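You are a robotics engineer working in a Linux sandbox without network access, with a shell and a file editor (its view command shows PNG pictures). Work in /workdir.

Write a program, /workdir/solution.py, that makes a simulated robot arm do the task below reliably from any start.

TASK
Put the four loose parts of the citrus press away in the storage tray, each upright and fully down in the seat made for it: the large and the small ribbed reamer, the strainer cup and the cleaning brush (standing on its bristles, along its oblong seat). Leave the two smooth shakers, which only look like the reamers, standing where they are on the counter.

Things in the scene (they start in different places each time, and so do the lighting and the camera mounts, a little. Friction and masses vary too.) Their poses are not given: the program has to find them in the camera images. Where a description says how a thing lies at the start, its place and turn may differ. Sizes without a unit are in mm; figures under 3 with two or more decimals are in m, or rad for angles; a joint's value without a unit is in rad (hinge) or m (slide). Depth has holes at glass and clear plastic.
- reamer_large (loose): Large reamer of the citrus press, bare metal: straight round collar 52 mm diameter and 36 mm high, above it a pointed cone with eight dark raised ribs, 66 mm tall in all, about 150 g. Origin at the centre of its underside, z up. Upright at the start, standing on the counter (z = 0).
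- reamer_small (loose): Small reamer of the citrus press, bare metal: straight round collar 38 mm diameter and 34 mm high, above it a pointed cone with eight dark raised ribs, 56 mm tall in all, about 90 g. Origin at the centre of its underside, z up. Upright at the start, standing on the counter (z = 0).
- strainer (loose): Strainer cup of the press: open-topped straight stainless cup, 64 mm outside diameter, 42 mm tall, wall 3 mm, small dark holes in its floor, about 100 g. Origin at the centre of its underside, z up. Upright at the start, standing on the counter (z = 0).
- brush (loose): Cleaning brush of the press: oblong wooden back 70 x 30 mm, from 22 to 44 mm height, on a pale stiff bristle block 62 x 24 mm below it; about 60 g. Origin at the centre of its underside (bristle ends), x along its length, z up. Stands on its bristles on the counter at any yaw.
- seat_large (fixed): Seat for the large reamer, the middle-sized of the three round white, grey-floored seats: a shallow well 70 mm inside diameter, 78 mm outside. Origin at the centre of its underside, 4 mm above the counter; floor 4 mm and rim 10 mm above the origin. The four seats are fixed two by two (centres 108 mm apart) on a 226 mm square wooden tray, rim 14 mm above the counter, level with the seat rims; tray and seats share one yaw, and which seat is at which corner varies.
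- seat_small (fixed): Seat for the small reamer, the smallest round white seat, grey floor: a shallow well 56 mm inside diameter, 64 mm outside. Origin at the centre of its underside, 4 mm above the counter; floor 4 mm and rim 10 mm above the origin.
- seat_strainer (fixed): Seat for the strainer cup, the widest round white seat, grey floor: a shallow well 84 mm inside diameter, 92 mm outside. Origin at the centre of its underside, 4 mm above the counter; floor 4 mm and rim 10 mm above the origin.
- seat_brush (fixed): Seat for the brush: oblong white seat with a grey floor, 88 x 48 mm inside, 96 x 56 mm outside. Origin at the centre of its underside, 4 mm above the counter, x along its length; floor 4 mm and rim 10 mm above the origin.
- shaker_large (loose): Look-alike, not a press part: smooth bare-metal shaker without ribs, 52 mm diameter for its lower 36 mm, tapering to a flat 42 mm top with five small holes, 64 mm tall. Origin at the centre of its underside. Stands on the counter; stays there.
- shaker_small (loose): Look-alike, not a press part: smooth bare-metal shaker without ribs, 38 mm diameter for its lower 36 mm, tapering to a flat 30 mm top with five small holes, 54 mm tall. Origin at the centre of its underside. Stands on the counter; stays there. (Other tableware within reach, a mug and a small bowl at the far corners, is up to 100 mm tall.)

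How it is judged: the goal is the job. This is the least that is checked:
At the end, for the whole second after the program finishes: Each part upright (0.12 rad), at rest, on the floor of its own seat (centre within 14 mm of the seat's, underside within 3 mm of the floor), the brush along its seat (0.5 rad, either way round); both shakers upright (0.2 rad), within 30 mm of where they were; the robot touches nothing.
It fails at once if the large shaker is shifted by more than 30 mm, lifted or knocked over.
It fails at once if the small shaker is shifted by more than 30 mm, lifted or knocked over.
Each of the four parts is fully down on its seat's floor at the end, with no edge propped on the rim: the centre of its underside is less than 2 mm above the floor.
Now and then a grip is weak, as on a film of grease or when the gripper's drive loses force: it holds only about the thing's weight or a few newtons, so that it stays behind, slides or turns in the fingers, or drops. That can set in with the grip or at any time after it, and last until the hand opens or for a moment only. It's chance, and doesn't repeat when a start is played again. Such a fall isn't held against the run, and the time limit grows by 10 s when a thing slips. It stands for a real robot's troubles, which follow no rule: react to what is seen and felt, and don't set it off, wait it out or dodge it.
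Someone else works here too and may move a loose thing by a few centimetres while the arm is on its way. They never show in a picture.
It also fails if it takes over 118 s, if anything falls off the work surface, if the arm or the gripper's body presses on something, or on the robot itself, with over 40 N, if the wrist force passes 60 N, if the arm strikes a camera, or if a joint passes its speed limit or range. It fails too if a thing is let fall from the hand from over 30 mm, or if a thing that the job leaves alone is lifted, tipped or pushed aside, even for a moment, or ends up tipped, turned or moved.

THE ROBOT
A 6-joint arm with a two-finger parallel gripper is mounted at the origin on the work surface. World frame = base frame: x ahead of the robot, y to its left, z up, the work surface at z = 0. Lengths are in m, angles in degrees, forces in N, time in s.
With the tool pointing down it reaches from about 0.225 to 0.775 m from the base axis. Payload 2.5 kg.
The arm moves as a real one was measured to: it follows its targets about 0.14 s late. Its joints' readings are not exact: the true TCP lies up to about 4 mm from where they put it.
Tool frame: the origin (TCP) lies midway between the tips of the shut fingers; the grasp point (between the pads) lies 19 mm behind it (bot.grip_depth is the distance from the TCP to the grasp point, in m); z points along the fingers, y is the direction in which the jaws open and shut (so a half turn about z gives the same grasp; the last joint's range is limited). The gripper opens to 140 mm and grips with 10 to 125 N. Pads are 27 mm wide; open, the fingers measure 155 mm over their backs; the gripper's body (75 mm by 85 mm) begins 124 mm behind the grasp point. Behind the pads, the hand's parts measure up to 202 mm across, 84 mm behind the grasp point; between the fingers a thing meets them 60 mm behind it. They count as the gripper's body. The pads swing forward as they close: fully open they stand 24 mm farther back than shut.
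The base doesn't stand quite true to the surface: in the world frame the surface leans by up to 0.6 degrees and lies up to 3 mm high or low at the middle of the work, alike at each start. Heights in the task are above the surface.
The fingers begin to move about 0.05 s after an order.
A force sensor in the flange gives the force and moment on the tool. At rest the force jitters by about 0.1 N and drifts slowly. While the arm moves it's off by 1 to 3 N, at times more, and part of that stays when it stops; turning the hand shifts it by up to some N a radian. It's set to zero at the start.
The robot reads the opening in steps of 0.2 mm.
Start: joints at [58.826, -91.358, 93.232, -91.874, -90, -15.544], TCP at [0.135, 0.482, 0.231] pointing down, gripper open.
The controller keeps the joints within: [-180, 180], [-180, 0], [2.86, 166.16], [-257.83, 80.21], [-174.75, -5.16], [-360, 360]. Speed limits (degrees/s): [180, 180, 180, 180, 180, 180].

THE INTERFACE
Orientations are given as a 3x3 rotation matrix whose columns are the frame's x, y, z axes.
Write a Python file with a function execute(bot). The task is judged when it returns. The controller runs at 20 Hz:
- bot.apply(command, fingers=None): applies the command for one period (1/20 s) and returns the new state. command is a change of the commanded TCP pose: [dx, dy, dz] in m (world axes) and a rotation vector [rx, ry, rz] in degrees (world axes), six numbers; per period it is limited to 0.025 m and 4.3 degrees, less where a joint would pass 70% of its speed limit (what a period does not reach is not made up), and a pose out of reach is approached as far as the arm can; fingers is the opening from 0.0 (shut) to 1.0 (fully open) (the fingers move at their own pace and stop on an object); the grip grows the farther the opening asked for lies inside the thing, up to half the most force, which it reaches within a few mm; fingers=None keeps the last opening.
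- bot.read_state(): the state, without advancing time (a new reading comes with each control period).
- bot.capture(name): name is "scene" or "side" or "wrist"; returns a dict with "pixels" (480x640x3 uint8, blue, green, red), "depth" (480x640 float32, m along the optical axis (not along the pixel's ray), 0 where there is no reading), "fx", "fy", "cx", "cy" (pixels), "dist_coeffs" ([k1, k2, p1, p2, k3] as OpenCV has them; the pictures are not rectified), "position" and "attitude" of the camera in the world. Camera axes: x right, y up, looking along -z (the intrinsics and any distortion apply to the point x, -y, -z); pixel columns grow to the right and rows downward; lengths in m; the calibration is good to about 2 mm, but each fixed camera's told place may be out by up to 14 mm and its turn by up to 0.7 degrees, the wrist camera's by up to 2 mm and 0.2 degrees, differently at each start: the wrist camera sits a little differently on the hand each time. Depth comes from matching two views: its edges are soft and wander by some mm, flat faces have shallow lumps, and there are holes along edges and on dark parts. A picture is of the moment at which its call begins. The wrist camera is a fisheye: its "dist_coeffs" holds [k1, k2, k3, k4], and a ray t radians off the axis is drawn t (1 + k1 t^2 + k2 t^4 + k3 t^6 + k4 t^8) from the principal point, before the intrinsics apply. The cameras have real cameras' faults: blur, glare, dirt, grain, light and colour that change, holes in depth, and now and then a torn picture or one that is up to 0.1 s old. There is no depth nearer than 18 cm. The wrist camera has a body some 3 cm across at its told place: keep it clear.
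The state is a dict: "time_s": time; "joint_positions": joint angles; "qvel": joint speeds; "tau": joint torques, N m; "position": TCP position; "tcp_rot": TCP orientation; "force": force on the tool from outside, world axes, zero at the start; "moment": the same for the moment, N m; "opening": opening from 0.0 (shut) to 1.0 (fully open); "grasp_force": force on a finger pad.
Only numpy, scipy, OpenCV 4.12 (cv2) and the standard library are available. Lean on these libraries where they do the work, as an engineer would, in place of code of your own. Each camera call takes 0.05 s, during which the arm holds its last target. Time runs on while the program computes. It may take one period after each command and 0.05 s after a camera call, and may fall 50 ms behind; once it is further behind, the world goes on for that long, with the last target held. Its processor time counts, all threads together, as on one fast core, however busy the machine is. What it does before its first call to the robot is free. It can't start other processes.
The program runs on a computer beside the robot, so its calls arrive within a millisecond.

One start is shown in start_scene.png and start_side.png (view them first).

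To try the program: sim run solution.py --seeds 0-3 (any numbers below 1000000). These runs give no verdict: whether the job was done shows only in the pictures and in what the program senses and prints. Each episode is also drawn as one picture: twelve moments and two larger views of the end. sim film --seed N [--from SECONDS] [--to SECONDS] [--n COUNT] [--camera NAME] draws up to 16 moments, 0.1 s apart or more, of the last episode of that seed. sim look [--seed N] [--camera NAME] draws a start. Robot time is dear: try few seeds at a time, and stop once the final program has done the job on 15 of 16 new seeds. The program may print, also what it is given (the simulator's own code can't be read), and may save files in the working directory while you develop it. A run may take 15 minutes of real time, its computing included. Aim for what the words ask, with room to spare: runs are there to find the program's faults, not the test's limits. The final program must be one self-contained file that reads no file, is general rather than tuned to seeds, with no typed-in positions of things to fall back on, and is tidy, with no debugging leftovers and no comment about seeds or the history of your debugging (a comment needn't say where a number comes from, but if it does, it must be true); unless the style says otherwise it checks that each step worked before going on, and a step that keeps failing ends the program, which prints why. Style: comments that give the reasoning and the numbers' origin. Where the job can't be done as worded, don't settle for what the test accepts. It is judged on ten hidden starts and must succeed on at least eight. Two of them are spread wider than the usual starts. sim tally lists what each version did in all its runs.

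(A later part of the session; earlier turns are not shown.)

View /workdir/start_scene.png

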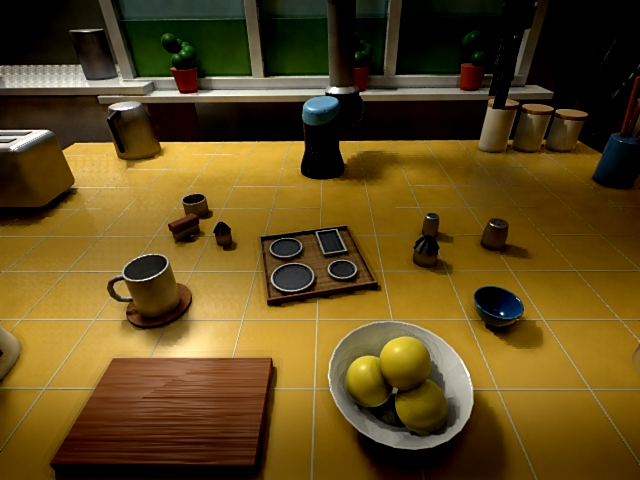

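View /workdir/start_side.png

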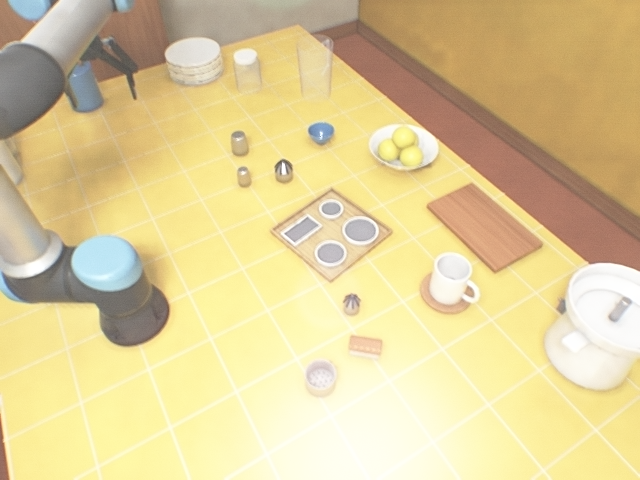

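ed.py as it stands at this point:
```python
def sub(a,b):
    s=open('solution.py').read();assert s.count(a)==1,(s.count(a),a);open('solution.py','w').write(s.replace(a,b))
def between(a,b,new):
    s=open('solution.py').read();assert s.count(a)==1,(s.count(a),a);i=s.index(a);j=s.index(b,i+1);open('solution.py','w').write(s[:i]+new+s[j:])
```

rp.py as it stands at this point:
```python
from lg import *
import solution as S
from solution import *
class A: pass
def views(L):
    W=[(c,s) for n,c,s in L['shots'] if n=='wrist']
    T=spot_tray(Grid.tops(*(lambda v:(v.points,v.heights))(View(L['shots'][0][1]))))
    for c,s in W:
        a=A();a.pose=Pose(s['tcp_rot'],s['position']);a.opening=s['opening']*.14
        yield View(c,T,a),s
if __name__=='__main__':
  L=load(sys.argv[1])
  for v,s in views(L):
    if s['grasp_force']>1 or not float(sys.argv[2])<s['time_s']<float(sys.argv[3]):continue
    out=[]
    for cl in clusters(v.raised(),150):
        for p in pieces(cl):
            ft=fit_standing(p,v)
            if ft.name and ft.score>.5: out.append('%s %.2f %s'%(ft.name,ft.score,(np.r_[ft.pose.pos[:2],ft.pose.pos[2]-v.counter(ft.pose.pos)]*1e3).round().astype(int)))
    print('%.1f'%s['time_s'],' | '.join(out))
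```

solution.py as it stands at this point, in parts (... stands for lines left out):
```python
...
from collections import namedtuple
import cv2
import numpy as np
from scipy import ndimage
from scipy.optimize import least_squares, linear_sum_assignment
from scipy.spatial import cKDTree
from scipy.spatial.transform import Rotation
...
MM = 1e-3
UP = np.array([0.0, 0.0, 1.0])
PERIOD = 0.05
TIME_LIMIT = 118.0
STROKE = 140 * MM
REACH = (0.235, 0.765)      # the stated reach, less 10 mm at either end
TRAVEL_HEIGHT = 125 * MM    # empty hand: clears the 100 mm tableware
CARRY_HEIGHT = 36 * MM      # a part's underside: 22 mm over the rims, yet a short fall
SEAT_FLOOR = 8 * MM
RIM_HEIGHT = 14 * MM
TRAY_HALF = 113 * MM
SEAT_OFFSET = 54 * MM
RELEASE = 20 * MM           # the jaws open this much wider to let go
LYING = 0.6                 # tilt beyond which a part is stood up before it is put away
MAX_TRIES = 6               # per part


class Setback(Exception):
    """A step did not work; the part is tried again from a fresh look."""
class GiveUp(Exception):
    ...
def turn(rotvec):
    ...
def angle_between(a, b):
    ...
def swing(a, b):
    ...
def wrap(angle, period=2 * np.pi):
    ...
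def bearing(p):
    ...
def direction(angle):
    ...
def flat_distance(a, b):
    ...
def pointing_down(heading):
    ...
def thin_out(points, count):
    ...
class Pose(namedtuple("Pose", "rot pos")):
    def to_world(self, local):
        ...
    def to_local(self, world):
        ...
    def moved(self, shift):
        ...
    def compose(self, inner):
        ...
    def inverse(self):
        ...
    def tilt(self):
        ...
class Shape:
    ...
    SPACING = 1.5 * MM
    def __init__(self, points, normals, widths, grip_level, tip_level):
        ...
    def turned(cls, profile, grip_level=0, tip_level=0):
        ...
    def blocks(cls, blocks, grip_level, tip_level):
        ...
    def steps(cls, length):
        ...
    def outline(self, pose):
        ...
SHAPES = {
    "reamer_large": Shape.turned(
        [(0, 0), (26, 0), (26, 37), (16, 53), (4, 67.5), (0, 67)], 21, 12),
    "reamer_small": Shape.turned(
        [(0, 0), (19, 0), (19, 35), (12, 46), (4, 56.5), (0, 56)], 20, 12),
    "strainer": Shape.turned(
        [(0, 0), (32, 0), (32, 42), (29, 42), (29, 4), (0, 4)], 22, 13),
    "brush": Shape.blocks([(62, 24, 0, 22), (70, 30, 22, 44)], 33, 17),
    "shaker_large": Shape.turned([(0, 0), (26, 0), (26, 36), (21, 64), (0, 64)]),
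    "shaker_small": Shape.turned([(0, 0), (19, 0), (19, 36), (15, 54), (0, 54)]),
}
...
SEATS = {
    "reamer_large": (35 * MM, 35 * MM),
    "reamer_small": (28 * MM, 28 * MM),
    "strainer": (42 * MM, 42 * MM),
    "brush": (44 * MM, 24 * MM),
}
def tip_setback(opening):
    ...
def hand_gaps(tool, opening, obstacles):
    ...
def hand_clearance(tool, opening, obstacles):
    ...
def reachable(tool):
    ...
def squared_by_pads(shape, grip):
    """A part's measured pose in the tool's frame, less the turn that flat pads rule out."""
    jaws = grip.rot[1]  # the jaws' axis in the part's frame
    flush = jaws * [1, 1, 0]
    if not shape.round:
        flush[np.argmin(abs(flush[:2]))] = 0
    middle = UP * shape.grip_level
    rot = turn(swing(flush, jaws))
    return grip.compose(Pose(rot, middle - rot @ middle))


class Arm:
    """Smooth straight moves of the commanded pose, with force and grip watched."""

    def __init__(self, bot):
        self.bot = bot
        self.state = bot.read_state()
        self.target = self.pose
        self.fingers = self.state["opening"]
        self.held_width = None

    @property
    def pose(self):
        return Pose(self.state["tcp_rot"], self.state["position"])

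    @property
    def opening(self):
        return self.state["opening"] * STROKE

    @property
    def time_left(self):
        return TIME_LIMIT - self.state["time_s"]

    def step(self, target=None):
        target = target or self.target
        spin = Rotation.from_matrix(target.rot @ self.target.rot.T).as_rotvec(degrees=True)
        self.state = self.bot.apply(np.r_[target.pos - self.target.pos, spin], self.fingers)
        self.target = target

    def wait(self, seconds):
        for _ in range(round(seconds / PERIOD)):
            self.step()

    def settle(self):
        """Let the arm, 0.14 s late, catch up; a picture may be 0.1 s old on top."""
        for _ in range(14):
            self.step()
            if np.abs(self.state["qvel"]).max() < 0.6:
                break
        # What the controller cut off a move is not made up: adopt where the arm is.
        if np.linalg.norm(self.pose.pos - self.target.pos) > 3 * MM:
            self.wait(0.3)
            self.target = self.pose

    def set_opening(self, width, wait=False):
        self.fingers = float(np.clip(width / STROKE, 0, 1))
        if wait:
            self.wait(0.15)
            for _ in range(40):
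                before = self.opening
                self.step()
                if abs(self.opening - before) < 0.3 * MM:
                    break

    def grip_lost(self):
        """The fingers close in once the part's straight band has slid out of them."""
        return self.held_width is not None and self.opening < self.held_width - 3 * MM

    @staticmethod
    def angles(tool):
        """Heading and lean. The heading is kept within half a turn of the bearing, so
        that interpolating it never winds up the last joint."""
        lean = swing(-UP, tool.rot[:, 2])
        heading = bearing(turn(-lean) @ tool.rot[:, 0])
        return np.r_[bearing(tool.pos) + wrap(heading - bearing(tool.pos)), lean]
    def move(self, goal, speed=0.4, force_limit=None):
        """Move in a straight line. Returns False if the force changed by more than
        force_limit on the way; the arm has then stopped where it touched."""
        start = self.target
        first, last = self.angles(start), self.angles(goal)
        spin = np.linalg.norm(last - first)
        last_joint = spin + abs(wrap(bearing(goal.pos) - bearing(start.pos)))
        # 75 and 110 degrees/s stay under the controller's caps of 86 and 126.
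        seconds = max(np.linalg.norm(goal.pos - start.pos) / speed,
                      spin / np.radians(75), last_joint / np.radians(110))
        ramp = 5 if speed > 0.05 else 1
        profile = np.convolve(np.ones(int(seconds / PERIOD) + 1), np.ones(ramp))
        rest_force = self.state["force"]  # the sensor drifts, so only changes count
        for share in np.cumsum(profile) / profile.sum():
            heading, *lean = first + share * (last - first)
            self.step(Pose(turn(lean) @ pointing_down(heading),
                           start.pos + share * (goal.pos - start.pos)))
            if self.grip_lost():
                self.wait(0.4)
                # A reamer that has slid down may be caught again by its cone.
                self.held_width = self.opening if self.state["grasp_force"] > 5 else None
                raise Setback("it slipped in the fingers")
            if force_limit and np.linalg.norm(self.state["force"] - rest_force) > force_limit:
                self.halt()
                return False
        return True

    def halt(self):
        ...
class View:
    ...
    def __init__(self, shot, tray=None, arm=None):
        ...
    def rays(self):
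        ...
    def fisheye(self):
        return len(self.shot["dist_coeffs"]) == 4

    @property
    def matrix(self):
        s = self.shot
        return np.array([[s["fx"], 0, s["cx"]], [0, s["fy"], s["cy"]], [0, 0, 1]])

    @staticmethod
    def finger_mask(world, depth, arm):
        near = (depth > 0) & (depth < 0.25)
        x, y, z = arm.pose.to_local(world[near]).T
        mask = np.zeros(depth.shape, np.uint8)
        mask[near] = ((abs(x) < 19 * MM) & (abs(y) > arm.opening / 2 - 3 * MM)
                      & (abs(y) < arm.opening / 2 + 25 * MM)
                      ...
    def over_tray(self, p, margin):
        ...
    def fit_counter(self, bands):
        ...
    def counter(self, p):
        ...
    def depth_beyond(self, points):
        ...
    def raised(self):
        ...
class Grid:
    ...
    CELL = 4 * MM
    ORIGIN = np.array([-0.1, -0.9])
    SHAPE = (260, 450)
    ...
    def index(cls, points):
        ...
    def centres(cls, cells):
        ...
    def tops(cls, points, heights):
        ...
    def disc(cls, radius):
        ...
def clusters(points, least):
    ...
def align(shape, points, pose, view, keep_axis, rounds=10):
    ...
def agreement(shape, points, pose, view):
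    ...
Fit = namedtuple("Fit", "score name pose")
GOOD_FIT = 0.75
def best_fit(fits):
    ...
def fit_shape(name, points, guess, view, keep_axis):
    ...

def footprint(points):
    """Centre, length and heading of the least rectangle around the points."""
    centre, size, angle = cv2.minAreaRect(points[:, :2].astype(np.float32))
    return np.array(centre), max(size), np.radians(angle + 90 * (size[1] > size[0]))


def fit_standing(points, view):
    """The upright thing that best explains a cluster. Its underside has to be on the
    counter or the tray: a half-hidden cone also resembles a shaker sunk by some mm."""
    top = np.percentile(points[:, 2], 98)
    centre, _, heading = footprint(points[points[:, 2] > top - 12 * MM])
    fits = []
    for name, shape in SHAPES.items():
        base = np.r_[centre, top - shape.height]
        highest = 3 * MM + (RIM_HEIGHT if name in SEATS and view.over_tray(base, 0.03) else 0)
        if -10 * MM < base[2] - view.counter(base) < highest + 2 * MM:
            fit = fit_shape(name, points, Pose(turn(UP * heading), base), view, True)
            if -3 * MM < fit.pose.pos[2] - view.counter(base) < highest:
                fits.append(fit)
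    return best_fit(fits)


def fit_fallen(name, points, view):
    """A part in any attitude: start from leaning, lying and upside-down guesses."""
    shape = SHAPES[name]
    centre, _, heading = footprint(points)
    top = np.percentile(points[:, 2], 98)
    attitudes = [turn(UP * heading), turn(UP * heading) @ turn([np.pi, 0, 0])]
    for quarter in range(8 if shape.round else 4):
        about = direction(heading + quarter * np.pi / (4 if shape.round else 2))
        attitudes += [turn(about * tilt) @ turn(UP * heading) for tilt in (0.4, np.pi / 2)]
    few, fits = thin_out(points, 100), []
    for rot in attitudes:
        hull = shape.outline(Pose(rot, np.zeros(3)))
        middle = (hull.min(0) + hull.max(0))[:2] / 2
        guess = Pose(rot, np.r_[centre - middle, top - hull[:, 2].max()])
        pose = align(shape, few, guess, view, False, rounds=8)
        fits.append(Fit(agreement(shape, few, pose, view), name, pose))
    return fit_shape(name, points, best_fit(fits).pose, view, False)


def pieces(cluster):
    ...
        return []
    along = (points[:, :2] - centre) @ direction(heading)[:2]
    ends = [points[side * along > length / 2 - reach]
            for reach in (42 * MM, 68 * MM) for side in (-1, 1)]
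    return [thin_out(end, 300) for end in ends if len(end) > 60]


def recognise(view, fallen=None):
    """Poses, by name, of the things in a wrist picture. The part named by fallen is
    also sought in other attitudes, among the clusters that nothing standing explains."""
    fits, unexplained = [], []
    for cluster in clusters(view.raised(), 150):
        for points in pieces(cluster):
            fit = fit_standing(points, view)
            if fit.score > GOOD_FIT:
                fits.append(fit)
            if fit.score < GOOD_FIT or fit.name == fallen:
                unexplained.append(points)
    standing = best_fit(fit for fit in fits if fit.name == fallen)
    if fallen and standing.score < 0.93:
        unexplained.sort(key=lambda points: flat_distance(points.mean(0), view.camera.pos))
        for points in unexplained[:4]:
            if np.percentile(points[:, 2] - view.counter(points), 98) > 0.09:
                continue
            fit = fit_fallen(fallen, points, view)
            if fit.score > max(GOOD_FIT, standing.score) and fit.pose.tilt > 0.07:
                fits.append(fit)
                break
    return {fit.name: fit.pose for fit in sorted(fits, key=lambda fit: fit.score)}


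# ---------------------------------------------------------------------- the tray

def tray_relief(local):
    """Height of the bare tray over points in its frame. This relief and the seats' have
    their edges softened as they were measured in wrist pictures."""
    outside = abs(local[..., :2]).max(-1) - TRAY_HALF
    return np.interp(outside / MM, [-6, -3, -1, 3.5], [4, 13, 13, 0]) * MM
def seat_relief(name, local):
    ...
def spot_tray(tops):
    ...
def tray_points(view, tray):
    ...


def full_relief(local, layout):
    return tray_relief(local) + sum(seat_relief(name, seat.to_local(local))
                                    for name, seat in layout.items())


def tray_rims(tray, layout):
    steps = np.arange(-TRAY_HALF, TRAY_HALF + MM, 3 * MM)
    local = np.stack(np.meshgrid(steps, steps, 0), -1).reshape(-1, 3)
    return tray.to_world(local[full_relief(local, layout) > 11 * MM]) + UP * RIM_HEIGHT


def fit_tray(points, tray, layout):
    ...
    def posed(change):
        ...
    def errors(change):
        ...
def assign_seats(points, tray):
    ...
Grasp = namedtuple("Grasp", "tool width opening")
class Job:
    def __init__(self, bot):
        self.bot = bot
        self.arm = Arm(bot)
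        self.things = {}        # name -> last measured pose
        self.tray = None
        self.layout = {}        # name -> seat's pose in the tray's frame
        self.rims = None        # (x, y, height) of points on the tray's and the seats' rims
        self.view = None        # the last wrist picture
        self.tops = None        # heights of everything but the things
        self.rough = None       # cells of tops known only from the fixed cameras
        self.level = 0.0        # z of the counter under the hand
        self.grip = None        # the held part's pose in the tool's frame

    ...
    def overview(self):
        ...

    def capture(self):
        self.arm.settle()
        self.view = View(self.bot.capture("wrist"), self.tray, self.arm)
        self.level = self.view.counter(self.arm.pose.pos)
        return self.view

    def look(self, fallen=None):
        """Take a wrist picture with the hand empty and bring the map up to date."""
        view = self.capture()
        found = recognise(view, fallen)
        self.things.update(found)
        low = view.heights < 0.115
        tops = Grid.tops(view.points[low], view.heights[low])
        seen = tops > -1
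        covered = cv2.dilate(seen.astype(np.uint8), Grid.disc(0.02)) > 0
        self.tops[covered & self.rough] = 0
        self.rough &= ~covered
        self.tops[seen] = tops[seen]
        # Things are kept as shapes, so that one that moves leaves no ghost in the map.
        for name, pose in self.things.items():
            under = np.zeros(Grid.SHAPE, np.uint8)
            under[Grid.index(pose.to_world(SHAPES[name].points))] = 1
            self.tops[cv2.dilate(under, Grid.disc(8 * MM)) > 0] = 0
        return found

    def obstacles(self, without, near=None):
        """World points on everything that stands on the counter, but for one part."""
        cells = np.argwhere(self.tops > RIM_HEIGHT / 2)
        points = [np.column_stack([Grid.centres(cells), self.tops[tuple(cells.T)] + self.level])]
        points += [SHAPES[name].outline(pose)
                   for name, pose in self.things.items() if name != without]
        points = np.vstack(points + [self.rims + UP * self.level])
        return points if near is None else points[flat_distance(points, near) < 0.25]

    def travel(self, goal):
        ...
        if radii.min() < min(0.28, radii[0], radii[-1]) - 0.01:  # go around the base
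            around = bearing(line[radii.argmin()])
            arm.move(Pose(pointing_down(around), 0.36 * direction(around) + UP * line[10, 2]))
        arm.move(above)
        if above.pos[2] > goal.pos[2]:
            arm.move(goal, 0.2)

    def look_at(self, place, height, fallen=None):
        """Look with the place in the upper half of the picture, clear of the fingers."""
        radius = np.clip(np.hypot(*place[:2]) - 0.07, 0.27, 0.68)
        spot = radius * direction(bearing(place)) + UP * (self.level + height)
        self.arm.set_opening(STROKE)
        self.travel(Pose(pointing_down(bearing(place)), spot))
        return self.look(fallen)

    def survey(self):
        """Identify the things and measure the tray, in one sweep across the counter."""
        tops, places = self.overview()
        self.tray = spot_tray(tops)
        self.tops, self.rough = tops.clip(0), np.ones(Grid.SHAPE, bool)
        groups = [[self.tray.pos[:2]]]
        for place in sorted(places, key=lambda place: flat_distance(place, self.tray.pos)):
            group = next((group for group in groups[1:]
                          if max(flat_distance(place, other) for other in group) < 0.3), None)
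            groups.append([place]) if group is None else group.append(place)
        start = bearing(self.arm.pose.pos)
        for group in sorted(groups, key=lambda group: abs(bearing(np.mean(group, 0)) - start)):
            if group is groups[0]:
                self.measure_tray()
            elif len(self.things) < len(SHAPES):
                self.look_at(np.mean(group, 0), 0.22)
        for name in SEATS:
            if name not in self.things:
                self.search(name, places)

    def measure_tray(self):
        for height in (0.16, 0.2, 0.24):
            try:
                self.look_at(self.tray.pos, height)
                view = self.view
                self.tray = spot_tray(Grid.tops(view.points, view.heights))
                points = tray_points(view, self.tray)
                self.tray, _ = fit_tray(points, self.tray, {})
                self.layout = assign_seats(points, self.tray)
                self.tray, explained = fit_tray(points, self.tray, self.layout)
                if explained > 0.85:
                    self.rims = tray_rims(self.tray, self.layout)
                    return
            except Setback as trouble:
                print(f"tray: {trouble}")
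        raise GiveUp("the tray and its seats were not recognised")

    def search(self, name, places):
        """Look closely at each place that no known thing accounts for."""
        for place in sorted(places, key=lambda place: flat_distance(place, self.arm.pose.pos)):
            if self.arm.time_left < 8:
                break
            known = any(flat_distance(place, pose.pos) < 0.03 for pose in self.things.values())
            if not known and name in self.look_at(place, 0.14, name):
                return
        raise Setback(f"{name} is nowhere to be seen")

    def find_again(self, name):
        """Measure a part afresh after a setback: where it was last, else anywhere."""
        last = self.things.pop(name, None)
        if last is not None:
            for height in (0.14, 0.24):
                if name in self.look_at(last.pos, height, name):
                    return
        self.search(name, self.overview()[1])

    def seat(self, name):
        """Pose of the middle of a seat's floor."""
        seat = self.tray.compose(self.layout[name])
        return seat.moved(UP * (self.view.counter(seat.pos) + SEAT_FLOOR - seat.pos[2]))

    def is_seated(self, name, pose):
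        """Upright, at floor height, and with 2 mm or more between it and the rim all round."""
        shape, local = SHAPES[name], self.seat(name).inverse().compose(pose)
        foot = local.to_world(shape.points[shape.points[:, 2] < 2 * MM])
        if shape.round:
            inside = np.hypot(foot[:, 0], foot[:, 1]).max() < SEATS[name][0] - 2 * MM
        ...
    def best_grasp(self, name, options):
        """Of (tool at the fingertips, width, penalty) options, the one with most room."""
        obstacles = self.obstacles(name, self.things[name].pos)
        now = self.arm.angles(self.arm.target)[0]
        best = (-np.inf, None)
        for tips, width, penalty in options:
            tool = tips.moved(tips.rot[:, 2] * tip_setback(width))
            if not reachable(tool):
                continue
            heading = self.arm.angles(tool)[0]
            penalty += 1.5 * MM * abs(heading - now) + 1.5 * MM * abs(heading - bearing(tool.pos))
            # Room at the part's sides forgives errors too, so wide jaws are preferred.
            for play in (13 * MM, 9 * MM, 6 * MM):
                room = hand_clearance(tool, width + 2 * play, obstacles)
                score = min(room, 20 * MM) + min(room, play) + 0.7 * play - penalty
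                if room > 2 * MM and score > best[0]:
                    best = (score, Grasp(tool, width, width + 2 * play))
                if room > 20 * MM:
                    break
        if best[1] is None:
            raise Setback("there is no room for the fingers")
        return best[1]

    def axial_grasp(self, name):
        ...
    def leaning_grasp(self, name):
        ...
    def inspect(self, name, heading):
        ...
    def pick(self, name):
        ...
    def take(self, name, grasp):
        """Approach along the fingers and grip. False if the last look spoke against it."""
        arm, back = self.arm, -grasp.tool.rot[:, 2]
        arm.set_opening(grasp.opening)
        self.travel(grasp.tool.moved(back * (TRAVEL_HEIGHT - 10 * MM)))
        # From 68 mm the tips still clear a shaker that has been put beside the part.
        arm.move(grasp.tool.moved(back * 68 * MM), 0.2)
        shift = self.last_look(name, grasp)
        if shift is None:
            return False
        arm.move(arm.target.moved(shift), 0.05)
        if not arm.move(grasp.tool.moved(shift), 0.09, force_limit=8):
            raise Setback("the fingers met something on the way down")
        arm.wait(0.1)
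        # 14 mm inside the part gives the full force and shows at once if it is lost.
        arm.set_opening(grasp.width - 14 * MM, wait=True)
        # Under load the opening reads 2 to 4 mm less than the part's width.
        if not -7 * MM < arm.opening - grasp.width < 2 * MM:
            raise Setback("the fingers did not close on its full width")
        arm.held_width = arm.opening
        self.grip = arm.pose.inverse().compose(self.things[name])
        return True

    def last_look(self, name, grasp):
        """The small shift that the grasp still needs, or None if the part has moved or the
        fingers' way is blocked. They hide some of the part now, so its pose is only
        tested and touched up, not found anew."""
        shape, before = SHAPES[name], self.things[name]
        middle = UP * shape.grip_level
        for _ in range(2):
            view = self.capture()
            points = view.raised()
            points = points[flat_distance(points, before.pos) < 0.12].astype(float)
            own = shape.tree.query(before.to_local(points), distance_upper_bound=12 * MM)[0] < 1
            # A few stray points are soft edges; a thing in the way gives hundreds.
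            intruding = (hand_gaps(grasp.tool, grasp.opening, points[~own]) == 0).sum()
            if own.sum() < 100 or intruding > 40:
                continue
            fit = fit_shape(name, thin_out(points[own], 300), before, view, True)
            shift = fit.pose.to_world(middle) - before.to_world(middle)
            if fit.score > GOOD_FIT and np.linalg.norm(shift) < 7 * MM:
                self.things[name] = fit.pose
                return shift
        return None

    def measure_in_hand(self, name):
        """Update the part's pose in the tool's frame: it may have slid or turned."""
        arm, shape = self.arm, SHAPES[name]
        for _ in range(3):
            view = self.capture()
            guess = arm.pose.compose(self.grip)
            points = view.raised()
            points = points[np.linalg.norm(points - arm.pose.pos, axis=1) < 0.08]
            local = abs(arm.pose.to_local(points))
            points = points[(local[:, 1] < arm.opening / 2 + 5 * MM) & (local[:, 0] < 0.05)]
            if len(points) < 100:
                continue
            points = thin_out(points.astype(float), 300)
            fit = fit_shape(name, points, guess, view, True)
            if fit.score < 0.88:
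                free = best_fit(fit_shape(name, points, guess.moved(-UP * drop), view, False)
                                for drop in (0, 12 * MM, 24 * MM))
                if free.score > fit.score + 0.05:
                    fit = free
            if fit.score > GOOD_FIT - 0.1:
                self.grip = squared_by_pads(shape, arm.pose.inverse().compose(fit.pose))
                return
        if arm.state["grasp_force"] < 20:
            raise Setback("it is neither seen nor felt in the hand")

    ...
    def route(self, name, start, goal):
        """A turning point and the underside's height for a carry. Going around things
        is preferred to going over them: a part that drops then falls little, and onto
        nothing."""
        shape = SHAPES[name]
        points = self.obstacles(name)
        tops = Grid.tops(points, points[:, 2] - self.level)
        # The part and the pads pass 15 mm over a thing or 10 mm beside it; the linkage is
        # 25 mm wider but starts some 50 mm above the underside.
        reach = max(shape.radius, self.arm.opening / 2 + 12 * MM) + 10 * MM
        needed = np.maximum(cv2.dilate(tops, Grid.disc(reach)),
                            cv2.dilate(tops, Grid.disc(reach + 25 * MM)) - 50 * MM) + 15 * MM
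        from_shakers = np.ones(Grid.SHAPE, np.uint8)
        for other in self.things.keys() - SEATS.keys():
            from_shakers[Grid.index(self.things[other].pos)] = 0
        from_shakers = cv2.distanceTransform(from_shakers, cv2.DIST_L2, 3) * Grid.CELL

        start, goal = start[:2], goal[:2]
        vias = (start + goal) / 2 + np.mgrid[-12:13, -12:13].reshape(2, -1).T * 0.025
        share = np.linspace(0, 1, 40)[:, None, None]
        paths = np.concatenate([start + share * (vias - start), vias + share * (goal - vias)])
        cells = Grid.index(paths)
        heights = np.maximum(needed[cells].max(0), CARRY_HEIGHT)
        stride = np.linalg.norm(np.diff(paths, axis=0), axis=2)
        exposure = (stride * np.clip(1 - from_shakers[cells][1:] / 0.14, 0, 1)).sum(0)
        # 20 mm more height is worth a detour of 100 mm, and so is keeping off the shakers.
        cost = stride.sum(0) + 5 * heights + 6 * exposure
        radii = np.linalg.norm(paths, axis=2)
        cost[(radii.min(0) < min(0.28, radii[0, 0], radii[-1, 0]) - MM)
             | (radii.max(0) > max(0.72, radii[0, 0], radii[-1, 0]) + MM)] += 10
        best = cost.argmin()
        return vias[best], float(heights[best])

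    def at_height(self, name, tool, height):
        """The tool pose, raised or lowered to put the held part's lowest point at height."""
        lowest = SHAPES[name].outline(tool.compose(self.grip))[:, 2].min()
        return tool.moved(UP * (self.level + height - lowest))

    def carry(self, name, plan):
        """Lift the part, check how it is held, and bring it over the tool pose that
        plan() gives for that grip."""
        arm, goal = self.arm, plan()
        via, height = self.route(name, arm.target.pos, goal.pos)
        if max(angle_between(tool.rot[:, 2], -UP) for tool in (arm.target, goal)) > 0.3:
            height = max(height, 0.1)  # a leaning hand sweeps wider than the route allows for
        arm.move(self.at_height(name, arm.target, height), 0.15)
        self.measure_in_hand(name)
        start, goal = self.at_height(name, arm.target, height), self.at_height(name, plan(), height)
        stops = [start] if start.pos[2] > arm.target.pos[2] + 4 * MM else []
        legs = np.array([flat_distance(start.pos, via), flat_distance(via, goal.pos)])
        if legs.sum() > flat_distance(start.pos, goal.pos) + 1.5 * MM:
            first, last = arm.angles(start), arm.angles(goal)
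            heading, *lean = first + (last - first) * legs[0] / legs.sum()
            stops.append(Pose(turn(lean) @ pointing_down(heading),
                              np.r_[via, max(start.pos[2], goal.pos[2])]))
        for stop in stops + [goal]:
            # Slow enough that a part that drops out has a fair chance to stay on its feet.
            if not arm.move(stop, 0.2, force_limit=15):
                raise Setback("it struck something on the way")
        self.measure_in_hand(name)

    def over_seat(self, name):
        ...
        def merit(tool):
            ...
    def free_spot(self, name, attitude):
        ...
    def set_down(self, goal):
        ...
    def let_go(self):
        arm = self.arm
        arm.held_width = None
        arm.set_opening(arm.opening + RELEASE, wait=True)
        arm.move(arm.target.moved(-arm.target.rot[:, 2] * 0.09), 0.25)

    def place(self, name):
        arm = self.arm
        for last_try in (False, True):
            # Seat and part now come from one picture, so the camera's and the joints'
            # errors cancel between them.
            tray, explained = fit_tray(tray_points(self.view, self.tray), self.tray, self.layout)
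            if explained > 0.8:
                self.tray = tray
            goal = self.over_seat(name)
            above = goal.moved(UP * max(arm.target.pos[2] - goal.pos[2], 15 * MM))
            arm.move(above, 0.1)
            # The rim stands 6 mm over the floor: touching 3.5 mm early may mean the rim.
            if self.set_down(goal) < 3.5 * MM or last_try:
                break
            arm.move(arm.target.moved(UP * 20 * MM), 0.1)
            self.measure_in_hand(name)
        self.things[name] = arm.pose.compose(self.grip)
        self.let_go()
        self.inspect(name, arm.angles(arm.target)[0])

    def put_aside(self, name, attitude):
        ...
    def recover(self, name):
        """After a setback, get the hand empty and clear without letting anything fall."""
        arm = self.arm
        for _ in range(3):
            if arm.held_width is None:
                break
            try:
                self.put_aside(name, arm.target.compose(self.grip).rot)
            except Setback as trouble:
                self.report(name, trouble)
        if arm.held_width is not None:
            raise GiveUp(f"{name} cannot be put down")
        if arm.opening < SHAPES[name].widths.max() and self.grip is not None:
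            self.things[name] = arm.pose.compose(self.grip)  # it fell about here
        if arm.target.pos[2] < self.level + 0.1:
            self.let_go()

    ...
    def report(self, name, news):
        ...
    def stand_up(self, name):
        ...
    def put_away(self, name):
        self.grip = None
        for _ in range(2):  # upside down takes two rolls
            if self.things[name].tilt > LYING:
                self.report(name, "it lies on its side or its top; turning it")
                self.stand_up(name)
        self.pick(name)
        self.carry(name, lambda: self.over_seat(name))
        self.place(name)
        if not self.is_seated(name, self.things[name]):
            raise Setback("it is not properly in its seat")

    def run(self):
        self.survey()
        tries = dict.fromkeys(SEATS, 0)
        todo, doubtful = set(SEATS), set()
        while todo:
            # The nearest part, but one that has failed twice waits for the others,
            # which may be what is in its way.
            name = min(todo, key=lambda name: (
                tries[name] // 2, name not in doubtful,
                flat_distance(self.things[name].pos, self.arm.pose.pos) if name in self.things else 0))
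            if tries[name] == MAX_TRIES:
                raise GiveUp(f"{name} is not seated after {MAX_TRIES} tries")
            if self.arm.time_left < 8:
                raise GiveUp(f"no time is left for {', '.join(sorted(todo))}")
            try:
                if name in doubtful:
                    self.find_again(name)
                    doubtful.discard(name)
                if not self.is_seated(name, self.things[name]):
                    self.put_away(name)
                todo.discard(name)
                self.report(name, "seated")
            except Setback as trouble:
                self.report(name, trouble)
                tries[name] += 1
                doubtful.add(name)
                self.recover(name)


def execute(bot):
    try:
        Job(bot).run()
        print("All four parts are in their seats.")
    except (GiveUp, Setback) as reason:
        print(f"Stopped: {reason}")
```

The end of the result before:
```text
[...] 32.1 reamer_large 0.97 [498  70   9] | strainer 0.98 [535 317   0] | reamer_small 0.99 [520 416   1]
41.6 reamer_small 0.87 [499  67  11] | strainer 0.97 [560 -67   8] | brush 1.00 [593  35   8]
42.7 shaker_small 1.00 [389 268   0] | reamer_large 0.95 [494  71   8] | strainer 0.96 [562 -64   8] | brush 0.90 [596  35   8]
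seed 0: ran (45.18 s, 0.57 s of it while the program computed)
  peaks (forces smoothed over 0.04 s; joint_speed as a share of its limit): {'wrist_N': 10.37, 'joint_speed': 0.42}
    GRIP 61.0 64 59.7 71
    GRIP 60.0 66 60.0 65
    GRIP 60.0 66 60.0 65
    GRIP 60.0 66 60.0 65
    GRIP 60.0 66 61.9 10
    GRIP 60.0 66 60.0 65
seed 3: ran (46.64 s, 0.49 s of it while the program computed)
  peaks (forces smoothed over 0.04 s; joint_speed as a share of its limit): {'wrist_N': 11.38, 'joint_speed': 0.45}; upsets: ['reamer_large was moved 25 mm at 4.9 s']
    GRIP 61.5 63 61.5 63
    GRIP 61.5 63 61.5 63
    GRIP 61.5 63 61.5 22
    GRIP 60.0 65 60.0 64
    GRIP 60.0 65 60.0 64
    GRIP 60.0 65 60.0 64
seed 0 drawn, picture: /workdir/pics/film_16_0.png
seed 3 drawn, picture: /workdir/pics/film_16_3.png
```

```bash
cd /workdir; cat > e3.py <<'E'
from ed import *
sub('''            if -3 * MM < fit.pose.pos[2] - view.counter(base) < highest:
                fits.append(fit)
''','''            if (-3 * MM < fit.pose.pos[2] - view.counter(base) < highest
                    and top_is_seen(shape, fit.pose, view)):
                fits.append(fit)
''')
sub('''def fit_standing(points, view):
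    """The upright thing that best explains a cluster. Its underside has to be on the
    counter or the tray: a half-hidden cone also resembles a shaker sunk by some mm."""''',
'''def top_is_seen(shape, pose, view):
    """The round things differ at the top; their flanks alone would match one another."""
    top = (shape.points[:, 2] > shape.height - 8 * MM) & (shape.normals[:, 2] > 0.5)
    beyond = view.depth_beyond(pose.to_world(thin_out(shape.points[top], 150)))
    return (abs(beyond) < 5 * MM).mean() > 0.4


def fit_standing(points, view):
    """The upright thing that best explains a cluster. Its underside has to be on the
    counter or the tray: a half-hidden cone also resembles a shaker sunk by some mm."""''')
between("def recognise","# ---------------------------------------------------------------------- the tray",'''def recognise(view, sought=None):
    """Fits of the things in a wrist picture, the best last. The part that is sought is
    also tried in other attitudes, on the clusters that no other thing explains."""
    fits, unexplained = [], []
    for cluster in clusters(view.raised(), 150):
        for points in pieces(cluster):
            fit = fit_standing(points, view)
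            if fit.score > GOOD_FIT:
                fits.append(fit)
            if fit.score < GOOD_FIT or fit.name == sought:
                unexplained.append(points)
    # A free fit has more ways to match, so it must beat a standing one clearly.
    to_beat = max(GOOD_FIT, best_fit(fit for fit in fits if fit.name == sought).score + 0.1)
    if sought and to_beat < 0.98:
        unexplained.sort(key=lambda points: flat_distance(points.mean(0), view.camera.pos))
        fallen = best_fit(fit_fallen(sought, points, view) for points in unexplained[:4]
                          if np.percentile(points[:, 2] - view.counter(points), 98) < 0.09)
        if fallen.score > to_beat:
            fits.append(fallen)
    return sorted(fits, key=lambda fit: fit.score)


''')
sub('''    return fit_shape(name, points, best_fit(fits).pose, view, False)
''','''    fit = fit_shape(name, points, best_fit(fits).pose, view, False)
    lowest = shape.outline(fit.pose)[:, 2].min() - view.counter(fit.pose.pos)
    return fit if -4 * MM < lowest < RIM_HEIGHT + 4 * MM else best_fit([])
''')
sub('''    def look(self, fallen=None):
        """Take a wrist picture with the hand empty and bring the map up to date."""
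        view = self.capture()
        found = recognise(view, fallen)
        self.things.update(found)
''','''    def look(self, sought=None):
        """Take a wrist picture with the hand empty and bring the map up to date.
        Returns the names of the things that were seen."""
        view, found = self.capture(), set()
        for _, name, pose in recognise(view, sought):
            # Things get moved by a few cm; a match much farther off is a mistake.
            if name in self.things and flat_distance(pose.pos, self.things[name].pos) > 0.08:
                continue
            # Whatever was believed to be in this very place is not there.
            self.things = {other: known for other, known in self.things.items()
                           if flat_distance(known.pos, pose.pos) > 20 * MM}
            self.things[name] = pose
            found.add(name)
        found &= self.things.keys()
''')
sub("def look_at(self, place, height, fallen=None)","def look_at(self, place, height, sought=None)")
sub("return self.look(fallen)","return self.look(sought)")
sub('''        self.level = self.view.counter(self.arm.pose.pos)
        return self.view
''','''        self.level = self.view.counter(self.arm.pose.pos)
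        if self.layout and flat_distance(self.arm.pose.pos, self.tray.pos) < 0.13:
            # With seat and part measured in one picture, the camera's and the joints'
            # errors, some 5 mm between different arm poses, cancel between them.
            points = tray_points(self.view, self.tray)
            if len(points) > 2000:
                tray, explained = fit_tray(points, self.tray, self.layout)
                if explained > 0.8:
                    self.tray = tray
        return self.view
''')
sub('''            # Seat and part now come from one picture, so the camera's and the joints'
            # errors cancel between them.
            tray, explained = fit_tray(tray_points(self.view, self.tray), self.tray, self.layout)
            if explained > 0.8:
                self.tray = tray
''','')
sub('''                self.layout = assign_seats(points, self.tray)
                self.tray, explained = fit_tray(points, self.tray, self.layout)
                if explained > 0.85:
                    self.rims = tray_rims(self.tray, self.layout)
''','''                layout = assign_seats(points, self.tray)
                self.tray, explained = fit_tray(points, self.tray, layout)
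                if explained > 0.85:
                    self.layout, self.rims = layout, tray_rims(layout)
''')
sub("def tray_rims(tray, layout)","def tray_rims(layout)")
sub("return tray.to_world(local[full_relief(local, layout) > 11 * MM]) + UP","return local[full_relief(local, layout) > 11 * MM] + UP")
sub("[self.rims + UP * self.level]","[self.tray.to_world(self.rims) + UP * self.level]")
sub("# (x, y, height) of points on the tray's and the seats' rims","# points on the tray's and the seats' rims, in the tray's frame")
sub('''        for name in SEATS:
            if name not in self.things:
                self.search(name, places)
''','''        # The shakers must be known before anything is carried past them.
        for place in places:
            if len(self.things) < len(SHAPES) and not self.accounted_for(place):
                self.look_at(place, 0.14)

    def accounted_for(self, place):
        return any(flat_distance(place, pose.pos) < 0.035 for pose in self.things.values())
''')
between("    def search(self","    def seat(self",'''    def find_again(self, name):
        """Measure a part afresh: where it was last, else wherever the fixed cameras show
        something, beginning with the places that no known thing accounts for."""
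        last = self.things.pop(name, None)
        if last is not None:
            for height in (0.14, 0.24):
                if name in self.look_at(last.pos, height, name):
                    return
        for place in sorted(self.overview()[1], key=lambda place: (
                self.accounted_for(place), flat_distance(place, self.arm.pose.pos))):
            if self.arm.time_left > 8 and name in self.look_at(place, 0.14, name):
                return
        raise Setback("it is nowhere to be seen")

''')
sub("room > 2 * MM and","room > 4 * MM and")
sub("over a thing or 10 mm beside it","over a thing or 12 mm beside it")
sub("+ 12 * MM) + 10 * MM","+ 12 * MM) + 12 * MM")
sub('''    return grip.compose(Pose(rot, middle - rot @ middle))
''','''    grip = grip.compose(Pose(rot, middle - rot @ middle))
    # The pads also centre it; 2 mm are left for the error in the camera's mount.
    aside = grip.to_world(middle)[1]
    return grip.moved(np.array([0, np.clip(aside, -2 * MM, 2 * MM) - aside, 0]))
''')
sub("less the turn that flat pads rule out","less what flat pads rule out")
between("    def grip_lost","    @staticmethod\n    def angles",'''    @property
    def grip_is_weak(self):
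        """A sound grip reads about 63 N."""
        return self.held_width is not None and self.state["grasp_force"] < 30

    def check_grip(self):
        """The fingers close in once the part's straight band has slid out of them."""
        if self.held_width is not None and self.opening < self.held_width - 4 * MM:
            self.wait(0.4)
            # A reamer that has slid down may be caught again by its cone.
            self.held_width = self.opening if self.state["grasp_force"] > 5 else None
            raise Setback("it slipped in the fingers")

''')
between("            if self.grip_lost():","            if force_limit and",'''            self.check_grip()
            if self.grip_is_weak and not was_weak and speed > GENTLE:
                # Brake, so that a part about to drop is not thrown; go on gently.
                self.wait(0.25)
                return self.move(goal, GENTLE, force_limit)
''')
sub('''        for share in np.cumsum''','''        was_weak = self.grip_is_weak
        for share in np.cumsum''')
sub('''RELEASE = 20''','''GENTLE = 0.1                # m/s, with a part that is held only weakly
RELEASE = 20''')
sub('''            view = self.capture()
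            guess = arm.pose''','''            view = self.capture()
            arm.check_grip()
            guess = arm.pose''')
sub('''        if arm.state["grasp_force"] < 20:
            raise Setback("it is neither seen nor felt in the hand")
''','''        if arm.grip_is_weak:
            raise Setback("it is neither seen nor firmly felt in the hand")
''')
sub('''    def carry(self, name, plan):
        """Lift the part, check how it is held, and bring it over the tool pose that
        plan() gives for that grip."""
''','''    def lift_off(self):
        """Take the part's weight a little above where it stood, and feel the grip before
        there is any height to fall from."""
        arm, start = self.arm, self.arm.target
        arm.move(start.moved(UP * 6 * MM), 0.05)
        arm.wait(0.15)
        if arm.grip_is_weak:
            arm.move(start, 0.02, force_limit=5)
            arm.held_width = None
            raise Setback("the grip is weak; it is put back to be gripped anew")

    def carry(self, name, plan):
        """Raise the part, check how it is held, and bring it over the tool pose that
        plan() gives for that grip."""
''')
sub('''        self.grip = arm.pose.inverse().compose(self.things[name])
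''','''        self.grip = arm.pose.inverse().compose(self.things[name])
        self.lift_off()
''')
sub("arm.move(stop, 0.2, force_limit=15)","arm.move(stop, GENTLE if arm.grip_is_weak else 0.2, force_limit=15)")
between("    def run(self)","def execute",'''    def unseated(self):
        """The parts that a look at the whole tray does not show in their seats."""
        missing = set(SEATS)
        for height in (0.15, 0.2):
            if missing:
                missing -= {name for name in self.look_at(self.tray.pos, height)
                            if name in SEATS and self.is_seated(name, self.things[name])}
        return missing

    def next_part(self, todo, tries):
        """The nearest part; but one that has failed twice waits for the others, which
        may be what is in its way."""
        return min(sorted(todo), key=lambda name: (
            tries[name] // 2,
            flat_distance(self.things[name].pos, self.arm.pose.pos) if name in self.things else 1))

    def run(self):
        self.survey()
        tries = dict.fromkeys(SEATS, 0)
        todo, doubtful = set(SEATS), set()
        while todo:
            # A part that has dropped is in the others' way until it is found again.
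            name = self.next_part(doubtful or todo, tries)
            if tries[name] >= MAX_TRIES:
                raise GiveUp(f"{name} is not seated after {MAX_TRIES} tries")
            if self.arm.time_left < 4:
                raise GiveUp(f"no time is left for {', '.join(sorted(todo))}")
            try:
                if name in doubtful or name not in self.things:
                    doubtful.discard(name)
                    self.find_again(name)
                    if self.is_seated(name, self.things[name]):
                        todo.discard(name)
                        self.report(name, "seen in its seat")
                    continue
                self.put_away(name)
                todo.discard(name)
                self.report(name, "seated")
            except Setback as trouble:
                self.report(name, trouble)
                tries[name] += 1
                if name in self.things:
                    doubtful.add(name)
                self.recover(name)
            if not todo and self.arm.time_left > 4:
                todo = self.unseated()
                doubtful = set(todo)


''')
E
python3 e3.py; python3 - <<'E'
import sys;sys.path.insert(0,'/workdir')
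from ed import *
between("    def run(self)","def execute",'''    def attempt(self, name):
        """One try at a part; True once it has been seen in its seat."""
        try:
            if name in self.doubtful or name not in self.things:
                self.doubtful.discard(name)
                self.find_again(name)
                return self.is_seated(name, self.things[name])
            self.put_away(name)
            return True
        except Setback as trouble:
            self.report(name, trouble)
            self.failures[name] += 1
            if self.failures[name] >= MAX_TRIES:
                self.recover(name)
                raise GiveUp(f"{name} is not seated after {MAX_TRIES} tries") from None
            if name in self.things:
                self.doubtful.add(name)
            self.recover(name)
            return False

    def run(self):
        self.survey()
        todo = set(SEATS)
        while todo:
            # A part that has dropped may be in the others' way, so it is found first.
            name = self.next_part(self.doubtful or todo)
            if self.arm.time_left < 4:
                raise GiveUp(f"no time is left for {', '.join(sorted(todo))}")
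            if self.attempt(name):
                self.report(name, "seated")
                todo.remove(name)
                if not todo and self.arm.time_left > 4:
                    todo = self.unseated()
                    self.doubtful = set(todo)


''')
sub('''            if self.failures[name] >= MAX_TRIES:
                self.recover(name)
                raise GiveUp(f"{name} is not seated after {MAX_TRIES} tries") from None
            if name in self.things:
                self.doubtful.add(name)
            self.recover(name)
            return False
''','''        self.recover(name)
        if self.failures[name] >= MAX_TRIES:
            raise GiveUp(f"{name} is not seated after {MAX_TRIES} tries")
        if name in self.things:
            self.doubtful.add(name)
        return False
''')
sub("def next_part(self, todo, tries)","def next_part(self, todo)")
sub("            tries[name] // 2,","            self.failures[name] // 2,")
sub("        self.grip = None        #","        self.doubtful = set()   # parts whose pose has to be measured afresh\n        self.failures = dict.fromkeys(SEATS, 0)\n        self.grip = None        #")
sub('''        self.grip = None
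        for _ in range(2):  # upside''','''        for _ in range(2):  # upside''')
sub('''        """One try at a part; True once it has been seen in its seat."""
''','''        """One try at a part; True once it has been seen in its seat."""
        self.grip = None
''')
sub('''        if arm.opening < SHAPES[name].widths.max() and self.grip is not None:
            self.things[name] = arm.pose.compose(self.grip)  # it fell about here
        if arm.target.pos[2] < self.level + 0.1:
            self.let_go()
''','''        if self.grip is not None:
            self.things[name] = arm.pose.compose(self.grip)  # it fell about here
        if self.grip is not None or arm.target.pos[2] < self.level + 0.07:
            self.let_go()
''')
sub('''        arm.held_width = None
        arm.set_opening(arm.opening + RELEASE, wait=True)
''','''        arm.held_width = self.grip = None
        arm.set_opening(arm.opening + RELEASE, wait=True)
''')
E
python3 rp.py _332 0 34; echo; python3 rp.py _12 0 43;  cat solution.py hook.py > dev.py; sim run dev.py --seeds 3-8 > out.txt 2>&1; grep -vE "last_look|measure_in|route|set_down|drawn|printed" out.txt
```

```text
1.4 strainer 0.96 [312 362   0] | shaker_small 0.98 [553 316   0]
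2.7 shaker_large 1.00 [492 419   0] | shaker_small 0.98 [552 311   0]
4.2 brush 0.84 [ 637 -232    0]
5.7 reamer_large 0.94 [ 534 -307    0] | brush 0.99 [ 636 -232    0]
6.9 reamer_small 0.90 [ 347 -378    1] | reamer_large 0.95 [ 533 -304    0] | brush 0.96 [ 635 -233    0]
7.8 reamer_small 0.95 [ 346 -378    1] | reamer_large 0.95 [ 533 -304    1]
8.8 reamer_small 0.97 [ 346 -378    1] | reamer_large 0.95 [ 533 -304    1]
17.0 reamer_small 0.96 [439 -81   9]
18.2 reamer_large 0.91 [ 534 -306    0] | brush 1.00 [ 634 -232    0]
19.4 reamer_large 0.96 [ 534 -306    1] | brush 1.00 [ 635 -233    0]
27.3 reamer_small 0.99 [439 -83   9] | reamer_large 0.92 [547 -74   8]
28.5 brush 0.98 [ 636 -234    0]
29.6 brush 0.95 [ 635 -235    0]

1.6 shaker_small 0.99 [393 270   0] | strainer 0.99 [534 320  -1] | reamer_small 0.96 [521 419   1]
2.7 strainer 0.94 [535 316   0] | reamer_small 0.97 [520 415   1]
4.2 brush 0.96 [ 385 -308    0] | shaker_small 1.00 [388 267   0] | reamer_large 0.97 [ 420 -216    1] | strainer 0.99 [530 317   0]
5.7 brush 0.91 [ 380 -306    0] | reamer_large 0.96 [ 414 -216    0] | shaker_large 0.96 [ 443 -442    0]
7.3 brush 0.95 [ 380 -308    0] | reamer_large 0.95 [ 413 -216    1] | shaker_large 1.00 [ 443 -442    0]
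8.4 brush 0.96 [ 378 -309    0] | shaker_large 1.00 [ 442 -442    0]
17.9 brush 0.91 [594  33   8]
18.9 strainer 1.00 [531 316   0] | brush 0.96 [596  35   8]
20.2 reamer_large 0.95 [ 416 -216    0] | shaker_large 0.98 [ 445 -442    0] | brush 0.88 [583  38   8]
21.3 reamer_large 0.98 [ 416 -216    0] | shaker_large 0.99 [ 445 -442    0] | brush 0.98 [593  34   8]
29.5 reamer_large 0.96 [494  71   8] | strainer 1.00 [531 317   0] | brush 0.89 [597  34   8]
30.7 reamer_large 0.97 [498  71   9] | strainer 0.99 [535 318   0] | reamer_small 1.00 [521 417   1]
32.1 reamer_small 0.70 [500  78  14] | strainer 0.98 [535 317   0]
41.6 strainer 0.97 [560 -67   8] | brush 1.00 [593  35   8]
42.7 shaker_small 1.00 [389 268   0] | reamer_large 0.95 [494  71   8] | strainer 0.96 [562 -64   8] | brush 0.90 [596  35   8]
seed 3: ran (54.05 s, 0.8 s of it while the program computed)
  peaks (forces smoothed over 0.04 s; joint_speed as a share of its limit): {'wrist_N': 17.93, 'joint_speed': 0.33}; upsets: ['reamer_large was moved 25 mm at 4.8 s']
    log 1799222399_511
      [6.8] survey all 6
      [17.2] place off [0.0, 0.1, 0.7] yaw -0.00
     17.2 s  reamer_small: seated
      [27.7] place off [0.5, 0.0, 0.2] yaw -0.00
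     27.7 s  reamer_large: seated
      [39.6] place off [0.2, -3.6, -0.2] yaw 0.01
     39.6 s  brush: seated
      [51.5] place off [-0.1, 0.7, -0.2] yaw 0.00
     51.5 s  strainer: seated
    All four parts are in their seats.
seed 4: ran (57.03 s, 1.08 s of it while the program computed)
  peaks (forces smoothed over 0.04 s; joint_speed as a share of its limit): {'wrist_N': 12.44, 'joint_speed': 0.42}
    log 1799222399_736
      [5.9] survey all 6
      [18.4] place off [1.0, 1.8, -0.2] yaw 0.02
     18.4 s  brush: seated
      [30.7] place off [1.0, 0.2, -0.4] yaw 0.00
     30.7 s  strainer: seated
      [41.8] place off [-0.2, -0.3, 0.4] yaw -0.00
     41.8 s  reamer_large: seated
      [54.6] place off [0.6, -0.3, 0.8] yaw 0.00
     54.6 s  reamer_small: seated
    All four parts are in their seats.
seed 5: ran (53.09 s, 1.04 s of it while the program computed)
  peaks (forces smoothed over 0.04 s; joint_speed as a share of its limit): {'wrist_N': 11.5, 'joint_speed': 0.26}
    log 1799222399_156
      [4.6] survey all 6
      [15.7] place off [-1.1, -0.5, -0.4] yaw 0.00
     15.7 s  strainer: seated
      [27.1] place off [0.7, 0.2, -0.3] yaw -0.05
     27.1 s  brush: seated
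      [39.0] place off [-0.0, -0.4, 0.1] yaw 0.00
     39.0 s  reamer_large: seated
      [50.5] place off [0.4, 0.1, 0.6] yaw 0.00
     50.5 s  reamer_small: seated
    All four parts are in their seats.
seed 6: ran (62.86 s, 1.16 s of it while the program computed)
  peaks (forces smoothed over 0.04 s; joint_speed as a share of its limit): {'wrist_N': 10.57, 'joint_speed': 0.54}
    log 1799222399_788
      [5.8] survey all 6
      [16.1] place off [-0.3, -0.1, 0.8] yaw -0.00
     16.1 s  reamer_small: seated
     20.9 s  reamer_large: the grip is weak; it is put back to be gripped anew
      [23.0] find_again [594.7, 317.5, 6.4] tilt 0.00
      [33.1] place off [-0.5, -0.1, 0.5] yaw 0.00
     33.1 s  reamer_large: seated
      [46.0] place off [0.3, 0.2, -0.1] yaw 0.03
     46.0 s  brush: seated
      [60.0] place off [0.0, -0.2, -0.2] yaw 0.00
     60.0 s  strainer: seated
    All four parts are in their seats.
seed 7: ran (57.73 s, 1.27 s of it while the program computed)
  peaks (forces smoothed over 0.04 s; joint_speed as a share of its limit): {'wrist_N': 12.64, 'joint_speed': 0.39}
    log 1799222488_364
      [5.9] survey all 6
      [18.3] place off [1.4, -0.8, -0.2] yaw -0.00
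     18.3 s  brush: seated
      [31.3] place off [-0.3, -0.4, -0.2] yaw 0.00
     31.3 s  strainer: seated
      [41.9] place off [-0.1, -0.0, 0.7] yaw -0.00
     41.9 s  reamer_small: seated
      [54.9] place off [0.5, -0.2, 0.5] yaw -0.00
     54.9 s  reamer_large: seated
    All four parts are in their seats.
seed 8: ran (52.29 s, 1.04 s of it while the program computed)
  peaks (forces smoothed over 0.04 s; joint_speed as a share of its limit): {'wrist_N': 11.52, 'joint_speed': 0.6}; upsets: ['reamer_large was moved 16 mm at 5.0 s']
    log 1799222491_791
      [4.6] survey all 6
      [15.5] place off [0.1, -0.3, 0.4] yaw 0.00
     15.5 s  reamer_large: seated
      [27.1] place off [0.3, -0.3, -0.2] yaw -0.00
     27.1 s  strainer: seated
      [38.4] place off [-0.9, 0.1, -0.2] yaw -0.04
     38.4 s  brush: seated
      [49.9] place off [0.7, -0.8, 0.8] yaw 0.00
     49.9 s  reamer_small: seated
    All four parts are in their seats.
6 run
```

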